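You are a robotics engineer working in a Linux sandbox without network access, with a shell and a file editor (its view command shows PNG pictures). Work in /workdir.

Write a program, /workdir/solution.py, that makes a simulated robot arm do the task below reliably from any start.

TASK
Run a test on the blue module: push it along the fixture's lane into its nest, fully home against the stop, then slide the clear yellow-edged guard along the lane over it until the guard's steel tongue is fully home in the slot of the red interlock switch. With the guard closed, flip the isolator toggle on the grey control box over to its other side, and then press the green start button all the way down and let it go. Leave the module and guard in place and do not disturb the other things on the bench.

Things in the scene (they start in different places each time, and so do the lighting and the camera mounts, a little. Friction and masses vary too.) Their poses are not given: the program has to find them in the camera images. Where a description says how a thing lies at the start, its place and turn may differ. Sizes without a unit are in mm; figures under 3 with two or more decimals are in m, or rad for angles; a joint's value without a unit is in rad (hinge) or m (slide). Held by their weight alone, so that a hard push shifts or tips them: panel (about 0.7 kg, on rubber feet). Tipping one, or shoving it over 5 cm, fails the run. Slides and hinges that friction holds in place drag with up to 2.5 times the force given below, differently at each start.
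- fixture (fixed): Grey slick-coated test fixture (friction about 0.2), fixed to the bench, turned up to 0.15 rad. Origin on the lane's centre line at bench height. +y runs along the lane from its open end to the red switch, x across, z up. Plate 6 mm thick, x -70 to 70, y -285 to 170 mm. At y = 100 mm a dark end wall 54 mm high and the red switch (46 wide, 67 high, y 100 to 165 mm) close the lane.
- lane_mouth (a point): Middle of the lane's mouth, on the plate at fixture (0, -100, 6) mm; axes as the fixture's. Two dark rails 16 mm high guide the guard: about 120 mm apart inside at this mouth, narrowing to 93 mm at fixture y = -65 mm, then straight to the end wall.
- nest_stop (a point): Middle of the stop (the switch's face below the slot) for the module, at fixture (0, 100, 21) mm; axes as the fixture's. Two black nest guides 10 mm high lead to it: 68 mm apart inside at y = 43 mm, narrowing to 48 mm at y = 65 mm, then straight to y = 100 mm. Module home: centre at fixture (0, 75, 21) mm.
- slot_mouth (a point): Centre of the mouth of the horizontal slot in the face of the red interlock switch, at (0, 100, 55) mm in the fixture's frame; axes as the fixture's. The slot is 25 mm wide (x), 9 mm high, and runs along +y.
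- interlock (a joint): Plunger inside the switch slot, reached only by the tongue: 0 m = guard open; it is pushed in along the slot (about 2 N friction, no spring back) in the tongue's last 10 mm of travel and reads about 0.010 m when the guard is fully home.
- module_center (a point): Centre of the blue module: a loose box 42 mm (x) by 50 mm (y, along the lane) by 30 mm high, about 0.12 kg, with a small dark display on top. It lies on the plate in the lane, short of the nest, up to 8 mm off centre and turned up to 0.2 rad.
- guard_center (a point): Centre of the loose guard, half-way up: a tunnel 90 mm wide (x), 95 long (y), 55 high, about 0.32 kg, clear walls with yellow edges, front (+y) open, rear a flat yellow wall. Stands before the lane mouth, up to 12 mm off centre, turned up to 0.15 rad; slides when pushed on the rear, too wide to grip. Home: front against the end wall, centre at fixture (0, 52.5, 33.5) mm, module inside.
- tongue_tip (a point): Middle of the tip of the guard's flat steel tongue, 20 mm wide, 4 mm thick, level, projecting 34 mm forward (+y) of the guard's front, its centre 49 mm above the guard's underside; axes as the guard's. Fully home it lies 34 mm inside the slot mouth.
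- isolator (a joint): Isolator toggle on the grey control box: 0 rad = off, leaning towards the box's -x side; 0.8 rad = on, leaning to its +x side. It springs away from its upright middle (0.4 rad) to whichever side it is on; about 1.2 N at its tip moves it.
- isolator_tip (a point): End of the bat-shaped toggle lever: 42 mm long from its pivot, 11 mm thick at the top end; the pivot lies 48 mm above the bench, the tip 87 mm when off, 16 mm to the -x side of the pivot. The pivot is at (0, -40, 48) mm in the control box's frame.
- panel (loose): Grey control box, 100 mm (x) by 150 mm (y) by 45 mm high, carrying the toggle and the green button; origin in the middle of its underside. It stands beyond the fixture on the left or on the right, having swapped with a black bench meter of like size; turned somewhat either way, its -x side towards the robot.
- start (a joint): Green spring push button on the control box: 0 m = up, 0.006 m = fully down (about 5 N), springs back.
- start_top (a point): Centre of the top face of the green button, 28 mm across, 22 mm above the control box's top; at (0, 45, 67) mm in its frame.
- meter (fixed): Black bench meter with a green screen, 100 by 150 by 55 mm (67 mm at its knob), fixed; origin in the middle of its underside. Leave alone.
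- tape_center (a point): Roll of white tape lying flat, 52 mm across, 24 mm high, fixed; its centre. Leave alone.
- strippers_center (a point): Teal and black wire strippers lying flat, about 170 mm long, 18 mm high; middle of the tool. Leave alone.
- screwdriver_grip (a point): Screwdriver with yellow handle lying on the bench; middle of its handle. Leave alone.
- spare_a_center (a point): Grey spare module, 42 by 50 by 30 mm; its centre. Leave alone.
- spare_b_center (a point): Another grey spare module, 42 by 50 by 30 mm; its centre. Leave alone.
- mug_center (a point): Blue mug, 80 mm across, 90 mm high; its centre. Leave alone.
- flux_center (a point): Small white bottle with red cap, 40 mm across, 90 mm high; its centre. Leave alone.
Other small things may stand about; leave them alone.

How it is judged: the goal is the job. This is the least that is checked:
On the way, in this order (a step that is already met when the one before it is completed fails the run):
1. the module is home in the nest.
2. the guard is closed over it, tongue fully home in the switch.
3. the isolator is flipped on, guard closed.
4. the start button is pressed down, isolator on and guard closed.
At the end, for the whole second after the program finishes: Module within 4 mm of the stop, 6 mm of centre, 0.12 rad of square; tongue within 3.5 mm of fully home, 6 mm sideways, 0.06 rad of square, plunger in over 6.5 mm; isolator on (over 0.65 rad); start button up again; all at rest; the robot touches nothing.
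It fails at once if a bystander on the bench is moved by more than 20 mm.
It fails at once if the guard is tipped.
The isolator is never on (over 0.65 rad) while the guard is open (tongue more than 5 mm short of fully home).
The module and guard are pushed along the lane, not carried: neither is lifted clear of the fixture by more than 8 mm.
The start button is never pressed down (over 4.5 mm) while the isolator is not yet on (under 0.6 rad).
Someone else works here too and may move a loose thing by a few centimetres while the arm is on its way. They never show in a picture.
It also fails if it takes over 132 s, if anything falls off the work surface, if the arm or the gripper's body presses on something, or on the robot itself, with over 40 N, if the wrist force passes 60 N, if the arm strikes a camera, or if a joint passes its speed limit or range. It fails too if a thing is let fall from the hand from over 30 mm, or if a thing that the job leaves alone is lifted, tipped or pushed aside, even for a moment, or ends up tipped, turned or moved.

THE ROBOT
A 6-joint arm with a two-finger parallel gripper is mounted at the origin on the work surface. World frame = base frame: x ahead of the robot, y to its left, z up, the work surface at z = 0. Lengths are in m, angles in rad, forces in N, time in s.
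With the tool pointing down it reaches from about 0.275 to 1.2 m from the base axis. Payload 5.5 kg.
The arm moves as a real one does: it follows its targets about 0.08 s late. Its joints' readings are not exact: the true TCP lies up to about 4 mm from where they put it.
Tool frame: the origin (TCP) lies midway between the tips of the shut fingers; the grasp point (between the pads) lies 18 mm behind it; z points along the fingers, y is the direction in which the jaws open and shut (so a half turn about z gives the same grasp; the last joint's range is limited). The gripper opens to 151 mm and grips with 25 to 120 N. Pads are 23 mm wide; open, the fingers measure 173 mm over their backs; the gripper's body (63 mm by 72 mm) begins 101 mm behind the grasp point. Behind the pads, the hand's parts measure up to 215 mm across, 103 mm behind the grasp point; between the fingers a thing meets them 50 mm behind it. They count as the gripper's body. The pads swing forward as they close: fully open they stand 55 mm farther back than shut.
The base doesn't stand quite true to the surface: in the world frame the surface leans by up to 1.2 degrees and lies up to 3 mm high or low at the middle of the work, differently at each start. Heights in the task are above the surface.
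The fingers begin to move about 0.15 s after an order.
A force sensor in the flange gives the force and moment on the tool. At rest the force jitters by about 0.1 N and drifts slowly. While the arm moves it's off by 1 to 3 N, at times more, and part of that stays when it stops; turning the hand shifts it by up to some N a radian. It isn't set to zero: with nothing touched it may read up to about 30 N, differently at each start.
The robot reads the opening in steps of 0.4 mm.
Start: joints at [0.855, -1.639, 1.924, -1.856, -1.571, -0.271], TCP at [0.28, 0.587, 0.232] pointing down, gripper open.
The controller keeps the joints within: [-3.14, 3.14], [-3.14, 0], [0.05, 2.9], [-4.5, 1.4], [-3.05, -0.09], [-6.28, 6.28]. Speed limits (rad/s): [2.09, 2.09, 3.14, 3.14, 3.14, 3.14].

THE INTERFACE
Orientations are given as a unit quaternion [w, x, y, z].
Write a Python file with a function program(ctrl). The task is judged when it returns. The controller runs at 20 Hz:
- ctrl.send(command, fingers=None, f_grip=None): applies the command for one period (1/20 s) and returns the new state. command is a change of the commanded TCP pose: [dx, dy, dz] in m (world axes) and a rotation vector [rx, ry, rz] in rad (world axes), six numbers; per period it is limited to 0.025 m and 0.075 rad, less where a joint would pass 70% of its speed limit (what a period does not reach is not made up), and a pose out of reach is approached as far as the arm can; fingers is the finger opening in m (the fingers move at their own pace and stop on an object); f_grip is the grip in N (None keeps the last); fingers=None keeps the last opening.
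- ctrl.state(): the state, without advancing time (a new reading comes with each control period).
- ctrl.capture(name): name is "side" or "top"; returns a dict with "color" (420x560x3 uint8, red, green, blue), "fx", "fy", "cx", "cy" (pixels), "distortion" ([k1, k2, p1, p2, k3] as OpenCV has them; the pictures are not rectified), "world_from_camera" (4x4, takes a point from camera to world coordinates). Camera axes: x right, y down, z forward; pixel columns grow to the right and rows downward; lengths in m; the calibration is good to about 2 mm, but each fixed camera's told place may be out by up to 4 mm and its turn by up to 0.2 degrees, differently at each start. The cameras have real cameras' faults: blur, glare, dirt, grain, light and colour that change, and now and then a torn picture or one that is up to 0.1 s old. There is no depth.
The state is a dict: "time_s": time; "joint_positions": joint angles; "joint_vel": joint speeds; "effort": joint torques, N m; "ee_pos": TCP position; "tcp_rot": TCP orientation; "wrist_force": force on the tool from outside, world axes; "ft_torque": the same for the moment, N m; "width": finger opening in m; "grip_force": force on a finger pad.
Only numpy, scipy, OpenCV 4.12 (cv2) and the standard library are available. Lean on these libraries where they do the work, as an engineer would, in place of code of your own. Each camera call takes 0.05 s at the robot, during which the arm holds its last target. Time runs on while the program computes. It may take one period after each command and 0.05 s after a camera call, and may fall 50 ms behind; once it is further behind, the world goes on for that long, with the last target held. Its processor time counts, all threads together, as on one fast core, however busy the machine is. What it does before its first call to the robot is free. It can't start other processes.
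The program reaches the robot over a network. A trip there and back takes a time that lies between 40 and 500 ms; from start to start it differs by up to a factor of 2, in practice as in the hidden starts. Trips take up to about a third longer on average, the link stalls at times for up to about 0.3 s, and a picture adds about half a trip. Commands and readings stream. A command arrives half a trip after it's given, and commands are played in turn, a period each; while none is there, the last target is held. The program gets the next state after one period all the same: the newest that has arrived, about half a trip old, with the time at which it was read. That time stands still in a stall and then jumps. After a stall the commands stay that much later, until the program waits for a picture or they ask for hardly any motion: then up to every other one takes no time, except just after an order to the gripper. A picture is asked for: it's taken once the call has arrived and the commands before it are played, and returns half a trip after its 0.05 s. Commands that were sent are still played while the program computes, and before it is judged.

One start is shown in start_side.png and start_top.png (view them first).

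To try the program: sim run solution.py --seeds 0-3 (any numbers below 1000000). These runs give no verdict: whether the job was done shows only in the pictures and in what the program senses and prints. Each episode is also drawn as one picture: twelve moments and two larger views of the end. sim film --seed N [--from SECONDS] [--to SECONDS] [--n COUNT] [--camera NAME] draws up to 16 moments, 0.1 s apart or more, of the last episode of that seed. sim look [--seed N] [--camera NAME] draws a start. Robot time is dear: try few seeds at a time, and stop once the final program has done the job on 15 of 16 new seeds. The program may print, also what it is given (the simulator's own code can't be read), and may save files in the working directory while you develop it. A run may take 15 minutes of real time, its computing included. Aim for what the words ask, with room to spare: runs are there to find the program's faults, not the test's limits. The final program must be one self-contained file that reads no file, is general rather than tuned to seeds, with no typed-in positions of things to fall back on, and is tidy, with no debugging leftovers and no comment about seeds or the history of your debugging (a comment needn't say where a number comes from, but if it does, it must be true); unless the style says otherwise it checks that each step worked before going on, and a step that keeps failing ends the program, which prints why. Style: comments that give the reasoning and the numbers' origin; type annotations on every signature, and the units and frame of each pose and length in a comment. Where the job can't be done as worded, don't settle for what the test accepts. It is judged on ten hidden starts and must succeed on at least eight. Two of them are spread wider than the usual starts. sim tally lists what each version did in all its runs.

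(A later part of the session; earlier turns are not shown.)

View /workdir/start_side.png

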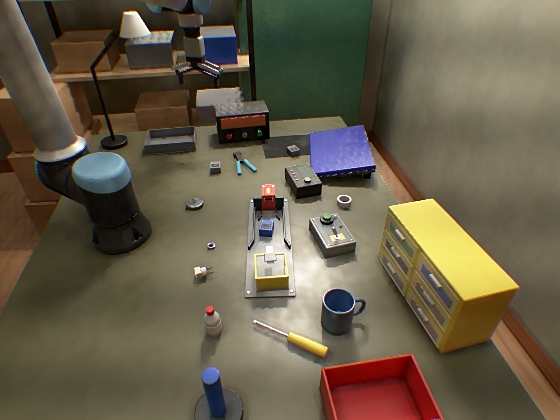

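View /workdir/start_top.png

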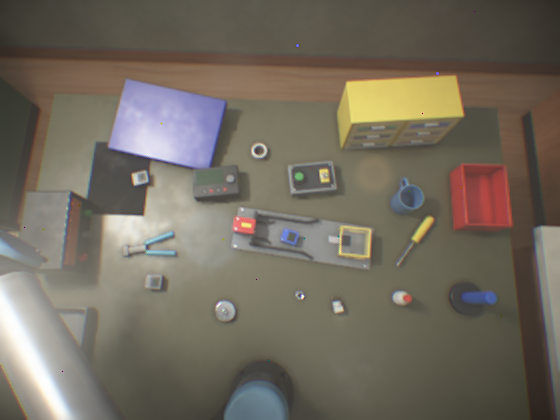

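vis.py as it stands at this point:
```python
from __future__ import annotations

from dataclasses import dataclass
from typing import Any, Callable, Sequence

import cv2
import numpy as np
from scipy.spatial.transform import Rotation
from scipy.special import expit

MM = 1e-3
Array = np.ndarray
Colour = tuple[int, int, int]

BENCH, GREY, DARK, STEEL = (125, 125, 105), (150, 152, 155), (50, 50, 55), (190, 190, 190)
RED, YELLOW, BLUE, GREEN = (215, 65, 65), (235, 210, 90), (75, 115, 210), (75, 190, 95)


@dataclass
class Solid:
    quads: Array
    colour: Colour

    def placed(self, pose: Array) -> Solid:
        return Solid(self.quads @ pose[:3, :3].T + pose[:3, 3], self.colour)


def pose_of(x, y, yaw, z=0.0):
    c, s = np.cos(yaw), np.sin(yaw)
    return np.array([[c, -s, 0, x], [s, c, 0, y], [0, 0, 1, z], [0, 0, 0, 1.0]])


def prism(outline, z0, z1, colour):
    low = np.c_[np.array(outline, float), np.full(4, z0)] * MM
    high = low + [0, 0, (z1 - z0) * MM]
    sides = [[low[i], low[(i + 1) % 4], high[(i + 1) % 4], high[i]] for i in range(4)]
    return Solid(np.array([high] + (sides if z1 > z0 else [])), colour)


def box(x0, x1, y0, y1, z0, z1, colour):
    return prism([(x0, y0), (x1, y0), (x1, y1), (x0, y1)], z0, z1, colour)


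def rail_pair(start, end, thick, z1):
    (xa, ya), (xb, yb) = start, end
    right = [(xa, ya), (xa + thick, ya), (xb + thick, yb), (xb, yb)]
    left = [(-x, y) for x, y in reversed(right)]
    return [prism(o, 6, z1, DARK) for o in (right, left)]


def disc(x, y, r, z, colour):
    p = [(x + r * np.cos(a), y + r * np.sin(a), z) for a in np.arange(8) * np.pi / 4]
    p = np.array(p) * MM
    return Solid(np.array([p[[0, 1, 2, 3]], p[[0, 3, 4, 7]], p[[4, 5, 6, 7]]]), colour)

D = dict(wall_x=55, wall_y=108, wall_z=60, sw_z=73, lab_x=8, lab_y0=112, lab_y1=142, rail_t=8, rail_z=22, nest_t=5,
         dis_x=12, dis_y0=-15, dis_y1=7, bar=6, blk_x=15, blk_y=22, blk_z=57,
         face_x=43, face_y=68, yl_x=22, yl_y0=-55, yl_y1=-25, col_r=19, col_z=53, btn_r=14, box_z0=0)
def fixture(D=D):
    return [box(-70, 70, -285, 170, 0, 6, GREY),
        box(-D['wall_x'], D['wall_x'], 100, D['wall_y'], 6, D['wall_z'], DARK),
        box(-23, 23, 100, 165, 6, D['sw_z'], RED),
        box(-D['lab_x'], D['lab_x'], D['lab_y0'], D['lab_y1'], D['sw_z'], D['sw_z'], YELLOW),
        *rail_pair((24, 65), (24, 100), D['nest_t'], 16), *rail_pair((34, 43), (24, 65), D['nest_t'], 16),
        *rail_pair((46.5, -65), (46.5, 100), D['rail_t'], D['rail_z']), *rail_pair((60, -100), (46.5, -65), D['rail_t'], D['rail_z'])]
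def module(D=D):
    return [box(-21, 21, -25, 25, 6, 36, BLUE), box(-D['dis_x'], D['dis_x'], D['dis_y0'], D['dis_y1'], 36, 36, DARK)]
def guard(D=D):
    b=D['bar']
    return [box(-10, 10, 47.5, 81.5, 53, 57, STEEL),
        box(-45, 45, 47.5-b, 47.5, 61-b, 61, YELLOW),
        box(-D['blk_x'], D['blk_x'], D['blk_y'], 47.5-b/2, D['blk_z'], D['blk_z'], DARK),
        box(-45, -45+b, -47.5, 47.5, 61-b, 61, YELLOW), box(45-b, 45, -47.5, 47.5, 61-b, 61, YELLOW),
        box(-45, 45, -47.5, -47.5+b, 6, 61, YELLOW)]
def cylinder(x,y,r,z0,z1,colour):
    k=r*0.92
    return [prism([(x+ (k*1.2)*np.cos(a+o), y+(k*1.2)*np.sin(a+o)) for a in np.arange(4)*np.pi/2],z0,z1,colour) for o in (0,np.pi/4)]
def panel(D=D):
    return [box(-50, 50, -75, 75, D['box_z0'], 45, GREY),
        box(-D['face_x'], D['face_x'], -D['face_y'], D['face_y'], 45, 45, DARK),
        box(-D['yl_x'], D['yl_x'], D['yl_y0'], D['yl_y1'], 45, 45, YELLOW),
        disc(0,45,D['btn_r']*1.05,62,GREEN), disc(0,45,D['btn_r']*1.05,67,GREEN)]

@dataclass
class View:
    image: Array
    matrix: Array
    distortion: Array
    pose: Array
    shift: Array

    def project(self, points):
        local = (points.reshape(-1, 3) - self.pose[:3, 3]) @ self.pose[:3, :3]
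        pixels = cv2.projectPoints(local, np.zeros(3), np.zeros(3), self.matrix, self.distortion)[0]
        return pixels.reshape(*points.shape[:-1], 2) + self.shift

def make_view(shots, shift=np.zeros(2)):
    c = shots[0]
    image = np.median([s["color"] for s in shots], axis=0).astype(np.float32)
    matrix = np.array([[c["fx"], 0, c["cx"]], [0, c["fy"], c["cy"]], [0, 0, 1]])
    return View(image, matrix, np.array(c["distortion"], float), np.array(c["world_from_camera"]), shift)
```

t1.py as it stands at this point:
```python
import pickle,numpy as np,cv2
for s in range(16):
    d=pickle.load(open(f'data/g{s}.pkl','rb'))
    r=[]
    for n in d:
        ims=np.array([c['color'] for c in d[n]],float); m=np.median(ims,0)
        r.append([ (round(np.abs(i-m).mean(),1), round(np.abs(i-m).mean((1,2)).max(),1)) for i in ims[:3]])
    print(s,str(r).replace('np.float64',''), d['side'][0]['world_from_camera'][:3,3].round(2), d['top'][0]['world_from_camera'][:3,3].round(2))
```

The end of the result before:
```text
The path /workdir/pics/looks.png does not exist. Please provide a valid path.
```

```bash
cd /workdir; ls pics; python3 -c "
import cv2,numpy as np
t=[cv2.imread(f'/workdir/pics/look_{s}.png')[80:350,80:500] for s in range(3,15)]
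cv2.imwrite('/workdir/pics/looks.png',np.vstack([np.hstack(t[i*4:i*4+4]) for i in range(3)]))"
```

View /workdir/pics/looks.png

```text
look_1.png
look_10.png
look_11.png
look_12.png
look_13.png
look_14.png
look_2.png
look_3.png
look_4.png
look_5.png
look_6.png
look_7.png
look_8.png
look_9.png
side.png
side0.png
side1.png
top.png
top0.png
top1.png
```

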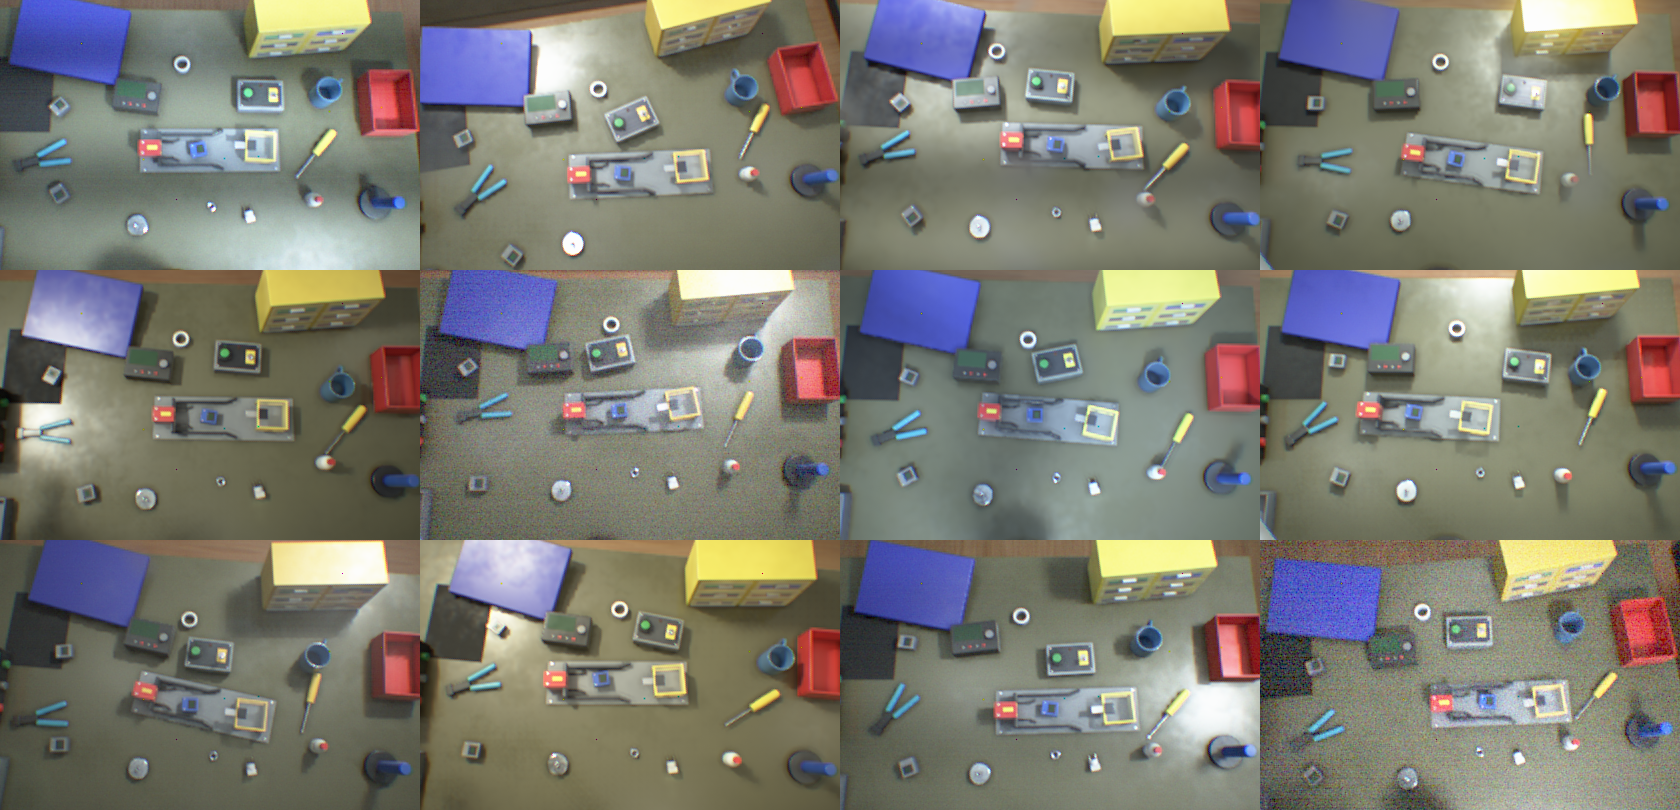

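```bash
cd /workdir; python3 - <<'E'
s=open('vis.py').read()
a=s.index('def disc('); b=s.index('D = dict')
s=s[:a]+s[b:]
a=s.index('def cylinder'); b=s.index('@dataclass\nclass View')
s=s[:a]+'''def panel(D=D):
    r=D['btn_r']; c=D['col_r']
    return [box(-50, 50, -75, 75, D['box_z0'], 45, GREY),
        box(-D['face_x'], D['face_x'], -D['face_y'], D['face_y'], 45, 45, DARK),
        box(-D['yl_x'], D['yl_x'], D['yl_y0'], D['yl_y1'], 45, 45, YELLOW),
        box(-c,c,45-c,45+c,45,D['col_z'],DARK), box(-r,r,45-r,45+r,D['col_z'],67,GREEN)]
def lever(angle):
    pose=np.eye(4); pose[:3,:3]=Rotation.from_rotvec([0,angle-0.4,0]).as_matrix(); pose[:3,3]=[0,-0.040,0.048]
    return [box(-7,7,-47,-33,45,51,STEEL), box(-4.5,4.5,-4.5,4.5,3,44,STEEL).placed(pose)]
def placed(solids,pose): return [s.placed(pose) for s in solids]

'''+s[b:]
s=s.replace("col_r=19, col_z=53, btn_r=14","col_r=17, col_z=55, btn_r=12.4")
s+='''

OPPONENT = np.array([[1, 1, 1], [1, -1, 0], [1, 1, -2]], np.float32).T / np.sqrt([3, 2, 6], dtype=np.float32)

def render(view, solids, window, palette, blur):
    u0, v0, u1, v1 = window
    quads = np.concatenate([s.quads for s in solids])
    corners = (view.project(quads) - [u0, v0]).astype(np.float32)
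    edges = np.roll(corners, -1, 1) - corners
    facing = edges[:, 0, 0] * edges[:, 1, 1] - edges[:, 0, 1] * edges[:, 1, 0] < 0
    normals = edges[..., ::-1] * np.float32([1, -1]) / (np.linalg.norm(edges, axis=2, keepdims=True) + 1e-9) * np.float32(1.7 / blur)
    offsets = (normals * corners).sum(2)
    out = np.empty((v1 - v0, u1 - u0, palette.shape[1]), np.float32)
    out[:] = palette[-1]
    last = 0
    for solid in solids:
        first, last = last, last + len(solid.quads)
        faces = first + np.flatnonzero(facing[first:last])
        outline = corners[first:last].reshape(-1, 2)
        ua, va = np.maximum(outline.min(0) - 3 * blur, 0).astype(int)
        ub, vb = np.minimum(outline.max(0) + 3 * blur + 2, out.shape[1::-1]).astype(int)
        if ub <= ua or vb <= va or not len(faces):
            continue
        n = normals[faces][..., None, None]
        u, v = np.arange(ua, ub, dtype=np.float32), np.arange(va, vb, dtype=np.float32)[:, None]
        t = np.tanh(0.5 * (n[:, :, 0] * u + (n[:, :, 1] * v - offsets[faces][..., None, None])))
        cover = np.maximum(t[:, 0] + t[:, 2], 0) * np.maximum(t[:, 1] + t[:, 3], 0) / 4
        part = out[va:vb, ua:ub]
        part *= 1 - cover.sum(0)[..., None]
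        part += np.tensordot(cover, palette[faces], (0, 0))
    return out

def detail(image, sigma=4.0):
    return image - cv2.blur(image, (11, 11)).reshape(image.shape)

def window_of(view, solids, margin):
    pixels = view.project(np.concatenate([s.quads for s in solids])).reshape(-1, 2)
    size = view.image.shape[1::-1]
    low = np.clip(pixels.min(0) - margin, 0, np.subtract(size, 8)).astype(int)
    high = np.clip(pixels.max(0) + margin + 1, low + 8, size).astype(int)
    return (*low, *high)

def nominal(solids, ground):
    return np.float32([s.colour for s in solids for _ in s.quads] + [ground]) @ OPPONENT

def search(views, solids, ground, frame, xs, ys, yaws, height, step, count=1):
    """coarse"""
    reach = np.abs(np.concatenate([s.quads for s in solids])).max((0, 1))[:2]
    c, s = np.cos(np.abs(yaws)), np.sin(np.abs(yaws))
    half = np.ceil(np.array([(reach[0]*c+reach[1]*s).max(), (reach[0]*s+reach[1]*c).max()]) / step).astype(int) + 5
    def grid(x0, y0, nx, ny):
        gx, gy = np.meshgrid(x0 + step * np.arange(-half[0], nx + half[0]), y0 + step * np.arange(-half[1], ny + half[1]), indexing="ij")
        return np.stack([gx, gy, np.full_like(gx, height)], -1) @ frame[:3, :3].T + frame[:3, 3]
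    nx, ny = int((xs[1] - xs[0]) / step) + 1, int((ys[1] - ys[0]) / step) + 1
    middle = np.mean(xs), np.mean(ys)
    scores = np.zeros((len(yaws), nx, ny), np.float32)
    gain = np.float32([1, 2, 2])
    for view in views:
        at = view.project(grid(xs[0], ys[0], nx, ny)).astype(np.float32)
        plan = detail(cv2.remap(cv2.GaussianBlur(view.image, (0, 0), 0.8) @ OPPONENT * gain, at, None, cv2.INTER_LINEAR, borderMode=cv2.BORDER_REPLICATE))
        energy = cv2.blur((plan ** 2).sum(2), (15, 15))
        plan /= np.sqrt(energy + np.median(energy) + 1)[..., None]
        at = view.project(grid(*middle, 1, 1)).astype(np.float32)
        for k, yaw in enumerate(yaws):
            model = placed(solids, frame @ pose_of(*middle, yaw))
            window = window_of(view, model, 6)
            drawn = render(view, model, window, nominal(solids, ground) * gain, 1.0)
            template = detail(cv2.remap(drawn, at - np.float32(window[:2]), None, cv2.INTER_LINEAR, borderMode=cv2.BORDER_REPLICATE))
            energy = cv2.blur((template ** 2).sum(2), (15, 15))
            template /= np.sqrt(energy + 0.3*energy.mean())[..., None]
            scores[k] += cv2.matchTemplate(plan, template, cv2.TM_CCORR) / (template ** 2).sum() / len(views)
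    found=[]
    for _ in range(count):
        k, i, j = np.unravel_index(scores.argmax(), scores.shape)
        found.append((np.array([xs[0] + i * step, ys[0] + j * step, yaws[k]]), float(scores[k, i, j])))
        scores[:,max(i-6,0):i+7,max(j-6,0):j+7]=-1
    return found

def fit(views, scene, start, steps, spread, blurs=(1.5, 1.5, 1.0, 1.0, 1.0, 1.0), dbg=None, info=None):
    """scene(params, k) -> (view, backdrop, target)"""
    params = np.array(start, float)
    steps, spread = np.asarray(steps), np.asarray(spread)
    for blur in blurs:
        hessian = np.diag(1 / spread ** 2)
        gradient = (start - params) / spread ** 2
        quality = []
        for k in range(len(views)):
            view, backdrop, target = scene(params, k)
            solids = backdrop + target
            u0, v0, u1, v1 = window = window_of(view, target, 7)
            count = sum(len(s.quads) for s in solids) + 1
            maps = render(view, solids, window, np.eye(count, dtype=np.float32), blur)
            own = maps[..., sum(len(s.quads) for s in backdrop):-1].sum(2)
            mask = cv2.dilate(own, np.ones((5, 5))) > 0.3
            used = np.flatnonzero(maps.sum((0, 1)) > 0.5)
            basis = detail(np.ascontiguousarray(maps[..., used]))[mask].astype(float)
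            seen = detail(cv2.GaussianBlur(view.image[v0:v1, u0:u1], (0, 0), max(blur**2-0.75,0.01)**0.5) @ OPPONENT)[mask]
            weight = np.ones(len(seen))
            for _ in range(3):
                weighted = basis.T * weight
                colours = np.linalg.solve(weighted @ basis + 0.02 * np.eye(len(used)), weighted @ seen)
                residual = seen - basis @ colours
                noise = 1.48 * np.median(np.abs(residual), 0) + 1.0
                weight = 1 / (1 + ((residual / noise) ** 2).sum(1) / 12)
            quality.append(1 - (residual ** 2).sum() / (seen ** 2).sum())
            palette = np.zeros((count, 3), np.float32)
            palette[used] = colours
            drawn = maps @ palette
            if dbg is not None: dbg[k]=(window,drawn,mask,residual)
            jacobian = []
            for delta in np.diag(steps):
                view2, backdrop2, target2 = scene(params + delta, k)
                moved = render(view2, backdrop2 + target2, window, palette, blur)
                jacobian.append(detail(moved - drawn)[mask] / delta.sum())
            jacobian = np.array(jacobian,float)
            jacobian -= basis @ np.linalg.solve(weighted @ basis + 0.02 * np.eye(len(used)), weighted @ jacobian)
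            scale = np.sqrt(weight / 20)[:, None] / noise
            jacobian = (jacobian * scale).reshape(len(params), -1)
            hessian += jacobian @ jacobian.T
            gradient += jacobian @ (residual * scale).ravel()
        params += np.linalg.solve(hessian, gradient)
    if info is not None: info['H']=hessian
    return params, quality
'''
open('vis.py','w').write(s)
E
cat > t2.py <<'E'
import pickle,time,sys
from dataclasses import replace
from vis import *
cv2.setNumThreads(1)
np.set_printoptions(precision=3,suppress=True,linewidth=200)
def frame_of(p):
    T=pose_of(*p[:3],p[3]); T[:3,:3]=Rotation.from_rotvec([p[4],p[5],0]).as_matrix()@T[:3,:3]; return T
res={}
if __name__=='__main__':
  for s in range(16):
    d=pickle.load(open(f'data/g{s}.pkl','rb'))
    V=[make_view(d[n][:3]) for n in ('side','top')]
    t0=time.process_time()
    F=fixture()
    f=search(V,F,BENCH,np.eye(4),(0.25,0.75),(-0.3,0.35),np.arange(-.35,.36,.05),0.02,0.004,2)
    t1=time.process_time()
    sc=lambda p,k:(replace(V[k],shift=p[6+2*k:8+2*k]),[],placed(F,frame_of(p)))
    pf,q=fit(V,sc,np.r_[f[0][0],np.zeros(7)],[3e-4,3e-4,2e-3,3e-4,2e-3,3e-3,.1,.1,.1,.1],[.05,.05,.3,.003,.01,.01,1,1,1,1])
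    t2=time.process_time()
    V=[replace(V[k],shift=pf[6+2*k:8+2*k]) for k in (0,1)]
    T=frame_of(pf); print(s,'fix',np.array([f[0][1],f[1][1]]),f[0][0],pf,np.array(q))
    r={'fix':pf}
    for name,S,xs,ys,yaws,h,st,gr in (('mod',module(),(-.04,.04),(-.09,.09),np.arange(-.6,.61,.15),.03,.002,GREY),('grd',guard(),(-.06,.06),(-.27,.07),np.arange(-.5,.51,.1),.05,.003,GREY),
         ('pan',panel()+lever(0),(.08,.4),(-.45,.45),np.arange(-.8,.81,.1),.045,.004,BENCH)):
        c=search(V,S,gr,T,xs,ys,yaws,h,st,2)
        o=[]
        for vs in ([0,1],[0],[1]):
            sc=lambda p,k:(V[vs[k]],placed(F,T) if name!='pan' else [],placed(S,T@pose_of(*p)))
            o.append(fit(vs,sc,c[0][0],[3e-4,3e-4,5e-3],[.02,.02,.3]))
        r[name]=o[0][0]
        print('   ',name,np.array([c[0][1],c[1][1]]),c[0][0],o[0][0],np.array(o[0][1]),'side-top mm',((o[1][0]-o[2][0])*1000).round(1))
    print('    t',t1-t0,t2-t1,time.process_time()-t2)
    res[s]=r
  pickle.dump(res,open('fits.pkl','wb'))
E
export OMP_NUM_THREADS=1 OPENBLAS_NUM_THREADS=1; python3 t2.py
```

```text
0 fix [0.581 0.341] [ 0.494  0.096 -0.15 ] [ 0.499  0.099 -0.147  0.002  0.014 -0.002 -1.619  0.547  0.899  0.232] [0.426 0.302]
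    mod [0.616 0.245] [ 0.006 -0.002  0.   ] [ 0.005 -0.003  0.087] [0.75  0.794] side-top mm [  0.3   1.9 -27. ]
    grd [0.577 0.237] [ 0.    -0.204 -0.1  ] [ 0.001 -0.204 -0.147] [0.706 0.695] side-top mm [1.7 2.8 3.2]
    pan [0.644 0.272] [ 0.184 -0.166  0.1  ] [ 0.182 -0.166  0.14 ] [0.792 0.883] side-top mm [0.9 0.3 6.3]
    t 0.7591822549999999 0.901354421 2.062111823
1 fix [0.623 0.434] [0.47  0.072 0.15 ] [ 0.48   0.08   0.145 -0.003  0.013  0.006 -1.331  2.117  1.444  2.855] [0.432 0.419]
    mod [0.577 0.203] [ 0.004 -0.004  0.   ] [ 0.004 -0.005  0.05 ] [0.681 0.696] side-top mm [ 0.2  0.8 19.7]
    grd [0.496 0.168] [ 0.009 -0.21  -0.2  ] [ 0.008 -0.209 -0.139] [0.766 0.771] side-top mm [ -0.2   2.1 -25.3]
    pan [0.631 0.26 ] [ 0.156 -0.278 -0.   ] [ 0.156 -0.278 -0.008] [0.796 0.86 ] side-top mm [  0.7  -1.8 -11.1]
    t 0.6693777050000005 0.9775648219999997 1.923420675
2 fix [0.474 0.349] [ 0.426 -0.076 -0.1  ] [ 0.427 -0.07  -0.123 -0.004  0.005 -0.01  -0.674  0.428  2.572 -0.214] [0.368 0.422]
    mod [0.52  0.247] [ 0.002 -0.008 -0.15 ] [ 0.002 -0.007 -0.197] [0.752 0.751] side-top mm [ -0.2  -0.8 -68.6]
    grd [0.531 0.214] [-0.006 -0.213 -0.1  ] [-0.004 -0.213 -0.098] [0.569 0.817] side-top mm [ 2.8 -0.8  8.4]
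    pan [0.203 0.203] [ 0.096 -0.122  0.3  ] [ 0.095 -0.121  0.256] [0.051 0.043] side-top mm [  8.5 -12.8 -31.1]
    t 0.7477883710000004 1.0135573929999993 2.064063657
3 fix [0.599 0.405] [ 0.49  -0.004  0.05 ] [ 0.495 -0.002  0.046 -0.001  0.003 -0.02  -1.075  1.812  1.163  1.656] [0.43  0.424]
    mod [0.558 0.196] [ 0.004 -0.02   0.   ] [ 0.004 -0.021 -0.026] [0.674 0.777] side-top mm [-1.2  0.1 -5.1]
    grd [0.536 0.195] [-0.003 -0.213  0.1  ] [-0.002 -0.212  0.115] [0.721 0.753] side-top mm [-1.6  2.1 -2.4]
    pan [0.33  0.302] [ 0.172 -0.038  0.3  ] [ 0.169 -0.039  0.266] [0.698 0.843] side-top mm [-0.9 -0.9  2.5]
    t 0.6288608290000006 0.9408047279999998 1.9468813579999988
4 fix [0.694 0.412] [ 0.466  0.088 -0.   ] [ 0.471  0.092 -0.003  0.     0.004 -0.002 -1.699  0.453  1.622  1.761] [0.414 0.385]
    mod [0.647 0.247] [-0.002 -0.008  0.   ] [-0.002 -0.008  0.045] [0.777 0.811] side-top mm [-0.5  2.3  4. ]
    grd [0.583 0.227] [-0.012 -0.219 -0.   ] [-0.01  -0.218 -0.037] [0.736 0.751] side-top mm [ 0.4  3.  -4.5]
    pan [0.68  0.259] [ 0.192 -0.162  0.3  ] [ 0.19  -0.161  0.27 ] [0.742 0.87 ] side-top mm [ 2.1 -1.3 -0.9]
    t 0.6145895019999994 0.8430847549999996 2.390306510000002
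5 fix [0.656 0.378] [ 0.482  0.032 -0.05 ] [ 0.489  0.037 -0.07  -0.004  0.008 -0.009 -1.675 -0.598  2.071  1.369] [0.51  0.465]
    mod [0.574 0.237] [-0.006 -0.014 -0.15 ] [-0.007 -0.015 -0.191] [0.724 0.788] side-top mm [-0.2 -1.3 -4.9]
    grd [0.54  0.194] [-0.009 -0.204 -0.1  ] [-0.01  -0.206 -0.072] [0.697 0.733] side-top mm [ 1.  -3.7 -0.9]
    pan [0.585 0.24 ] [ 0.16  -0.286  0.1  ] [ 0.158 -0.284  0.126] [0.391 0.828] side-top mm [ 1.6 -8.  -5.1]
    t 0.7714651240000023 0.9812424550000003 2.1295500169999997
6 fix [0.619 0.386] [ 0.482  0.06  -0.05 ] [ 0.482  0.062 -0.037 -0.001  0.007  0.006 -0.096 -0.221  1.753  1.241] [0.364 0.338]
    mod [0.626 0.221] [ 0.008 -0.008  0.   ] [ 0.008 -0.009 -0.059] [0.779 0.758] side-top mm [ -1.    1.4 -29.3]
    grd [0.6   0.231] [ 0.003 -0.222  0.1  ] [ 0.004 -0.221  0.097] [0.702 0.766] side-top mm [ -2.1   3.4 -17.5]
    pan [0.699 0.271] [ 0.18  -0.286  0.1  ] [ 0.18  -0.286  0.104] [0.744 0.825] side-top mm [-1.1  1.  -4.5]
    t 0.6236502359999996 0.8357019819999998 1.789045772999998
7 fix [0.605 0.344] [ 0.506 -0.096  0.1  ] [ 0.513 -0.088  0.114  0.002  0.022 -0.015 -1.322  2.047  3.284  1.816] [0.467 0.432]
    mod [0.592 0.201] [ 0.    -0.002  0.   ] [-0.002 -0.003 -0.022] [0.778 0.839] side-top mm [ -0.7   0.4 -22.9]
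    grd [0.487 0.149] [ 0.    -0.207  0.1  ] [ 0.    -0.205  0.086] [0.593 0.729] side-top mm [-2.4  1.5  3. ]
    pan [0.521 0.24 ] [ 0.168 -0.058 -0.   ] [ 0.166 -0.06  -0.007] [0.666 0.807] side-top mm [ 0.8 -1.7 -5.4]
    t 0.5267116539999996 0.8865939350000005 1.8856033289999985
8 fix [0.671 0.399] [ 0.45  -0.048 -0.1  ] [ 0.456 -0.043 -0.124 -0.003  0.004 -0.012 -1.425  1.096  1.363  0.907] [0.549 0.372]
    mod [0.631 0.216] [ 0.006 -0.01  -0.15 ] [ 0.005 -0.011 -0.136] [0.74  0.722] side-top mm [ 0.2 -0.  -4.2]
    grd [0.646 0.256] [-0.012 -0.216  0.2  ] [-0.012 -0.212  0.144] [0.696 0.821] side-top mm [ -0.3   3.6 -16.5]
    pan [0.644 0.229] [0.192 0.018 0.2  ] [0.19  0.018 0.262] [0.652 0.83 ] side-top mm [ 1.4 -4.9  4.3]
    t 0.5356480599999998 0.8462340350000019 1.759057472000002
9 fix [0.416 0.233] [0.498 0.028 0.1  ] [ 0.501  0.032  0.08  -0.002  0.001  0.002 -2.458  0.8    1.399 -0.246] [0.348 0.486]
    mod [0.474 0.171] [ 0.004 -0.004  0.15 ] [ 0.003 -0.003  0.189] [0.679 0.621] side-top mm [  0.2   1.8 -45.1]
    grd [0.466 0.191] [-0.012 -0.216 -0.1  ] [-0.011 -0.214 -0.138] [0.71  0.493] side-top mm [ -0.8   5.2 -16.6]
    pan [0.543 0.242] [ 0.164 -0.118  0.1  ] [ 0.164 -0.117  0.152] [0.78  0.744] side-top mm [ 1.1 -0.7  3.1]
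    t 0.8509147179999985 0.8681987870000043 1.9923280769999963
10 fix [0.574 0.394] [ 0.434  0.008 -0.15 ] [ 0.441  0.013 -0.147  0.003  0.015  0.007 -2.828  0.591  2.853  2.346] [0.355 0.415]
    mod [0.56  0.222] [-0.006 -0.006 -0.15 ] [-0.005 -0.005 -0.118] [0.792 0.615] side-top mm [-0.1  3.5 -0.9]
    grd [0.512 0.223] [ 0.009 -0.222 -0.1  ] [ 0.008 -0.222 -0.119] [0.564 0.734] side-top mm [ 0.4  4.  -2.8]
    pan [0.613 0.234] [ 0.168 -0.206 -0.2  ] [ 0.17  -0.204 -0.155] [0.792 0.838] side-top mm [ 1.1  1.3 -6.4]
    t 0.5826378089999977 0.9271000110000003 1.8450154699999999
11 fix [0.695 0.403] [ 0.474 -0.02   0.15 ] [ 0.484 -0.015  0.144 -0.002  0.003 -0.009 -2.349  1.162  1.803  3.734] [0.514 0.483]
    mod [0.481 0.216] [-0.006 -0.016  0.   ] [-0.007 -0.017 -0.002] [0.785 0.626] side-top mm [  1.1   1.3 -25.8]
    grd [0.27  0.114] [-0.012 -0.222 -0.1  ] [-0.012 -0.221 -0.043] [0.709 0.425] side-top mm [-1.4  6.2 -9.6]
    pan [0.683 0.273] [ 0.172 -0.046 -0.   ] [ 0.172 -0.045 -0.001] [0.757 0.726] side-top mm [ 2.1  0.4 -1.1]
    t 0.5893140220000035 0.937289254999996 2.265257754000004
12 fix [0.601 0.342] [ 0.446 -0.04  -0.1  ] [ 0.452 -0.033 -0.096 -0.002 -0.01  -0.014 -2.711  1.304  3.122  0.768] [0.489 0.477]
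    mod [0.618 0.247] [-0.002 -0.016 -0.15 ] [-0.002 -0.017 -0.164] [0.764 0.677] side-top mm [  0.2  -0.4 -19.5]
    grd [0.681 0.265] [ 0.009 -0.207 -0.   ] [ 0.009 -0.209  0.014] [0.736 0.77 ] side-top mm [ 1.4  0.7 -2.1]
    pan [0.686 0.234] [0.248 0.026 0.2  ] [0.246 0.027 0.222] [0.77  0.843] side-top mm [1.8 1.2 8.2]
    t 0.7287585429999979 0.9603081349999982 1.8507960020000027
13 fix [0.482 0.311] [ 0.458 -0.08  -0.05 ] [ 0.461 -0.073 -0.073  0.     0.006  0.006 -1.289  0.903  2.099 -0.093] [0.396 0.416]
    mod [0.542 0.224] [-0.006 -0.002 -0.3  ] [-0.007 -0.002 -0.219] [0.778 0.748] side-top mm [ -0.9  -0.4 -29. ]
    grd [0.506 0.216] [ 0.009 -0.204  0.1  ] [ 0.01  -0.204  0.091] [0.67  0.829] side-top mm [-1.5  0.9 -7.8]
    pan [0.366 0.222] [0.168 0.022 0.1  ] [0.166 0.022 0.077] [0.69  0.854] side-top mm [ 0.2 -2.9  0.4]
    t 0.7477953050000039 1.0635093120000008 1.9885432229999935
14 fix [0.608 0.412] [0.426 0.    0.05 ] [ 0.429  0.007  0.019 -0.002 -0.014 -0.008 -0.624  1.872  1.548  1.07 ] [0.448 0.383]
    mod [0.662 0.248] [ 0.002 -0.01  -0.15 ] [ 0.001 -0.012 -0.101] [0.786 0.769] side-top mm [ -0.3  -1.  -41.8]
    grd [0.696 0.3  ] [-0.003 -0.216 -0.   ] [-0.002 -0.216 -0.029] [0.641 0.765] side-top mm [-0.5 -3.9  2.9]
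    pan [0.575 0.295] [ 0.208 -0.126 -0.1  ] [ 0.207 -0.127 -0.053] [0.743 0.798] side-top mm [ 0.8 -3.8 -8.5]
    t 0.6893651670000054 0.9174988079999977 2.322418261000003
15 fix [0.629 0.405] [ 0.434 -0.08   0.05 ] [ 0.436 -0.072  0.059 -0.005  0.011 -0.002 -0.992  1.69   2.544  1.079] [0.533 0.416]
    mod [0.551 0.175] [ 0.004 -0.012  0.15 ] [ 0.002 -0.014  0.198] [0.721 0.716] side-top mm [-1.6 -1.1 -6.1]
    grd [0.574 0.226] [-0.003 -0.213  0.1  ] [-0.001 -0.213  0.061] [0.637 0.671] side-top mm [-0.9 -1.2 -0.1]
    pan [0.59  0.302] [0.172 0.01  0.1  ] [0.169 0.009 0.085] [0.748 0.758] side-top mm [  1.1  -1.6 -10.4]
    t 0.659544154999999 1.0212078010000027 2.3469133070000012
```

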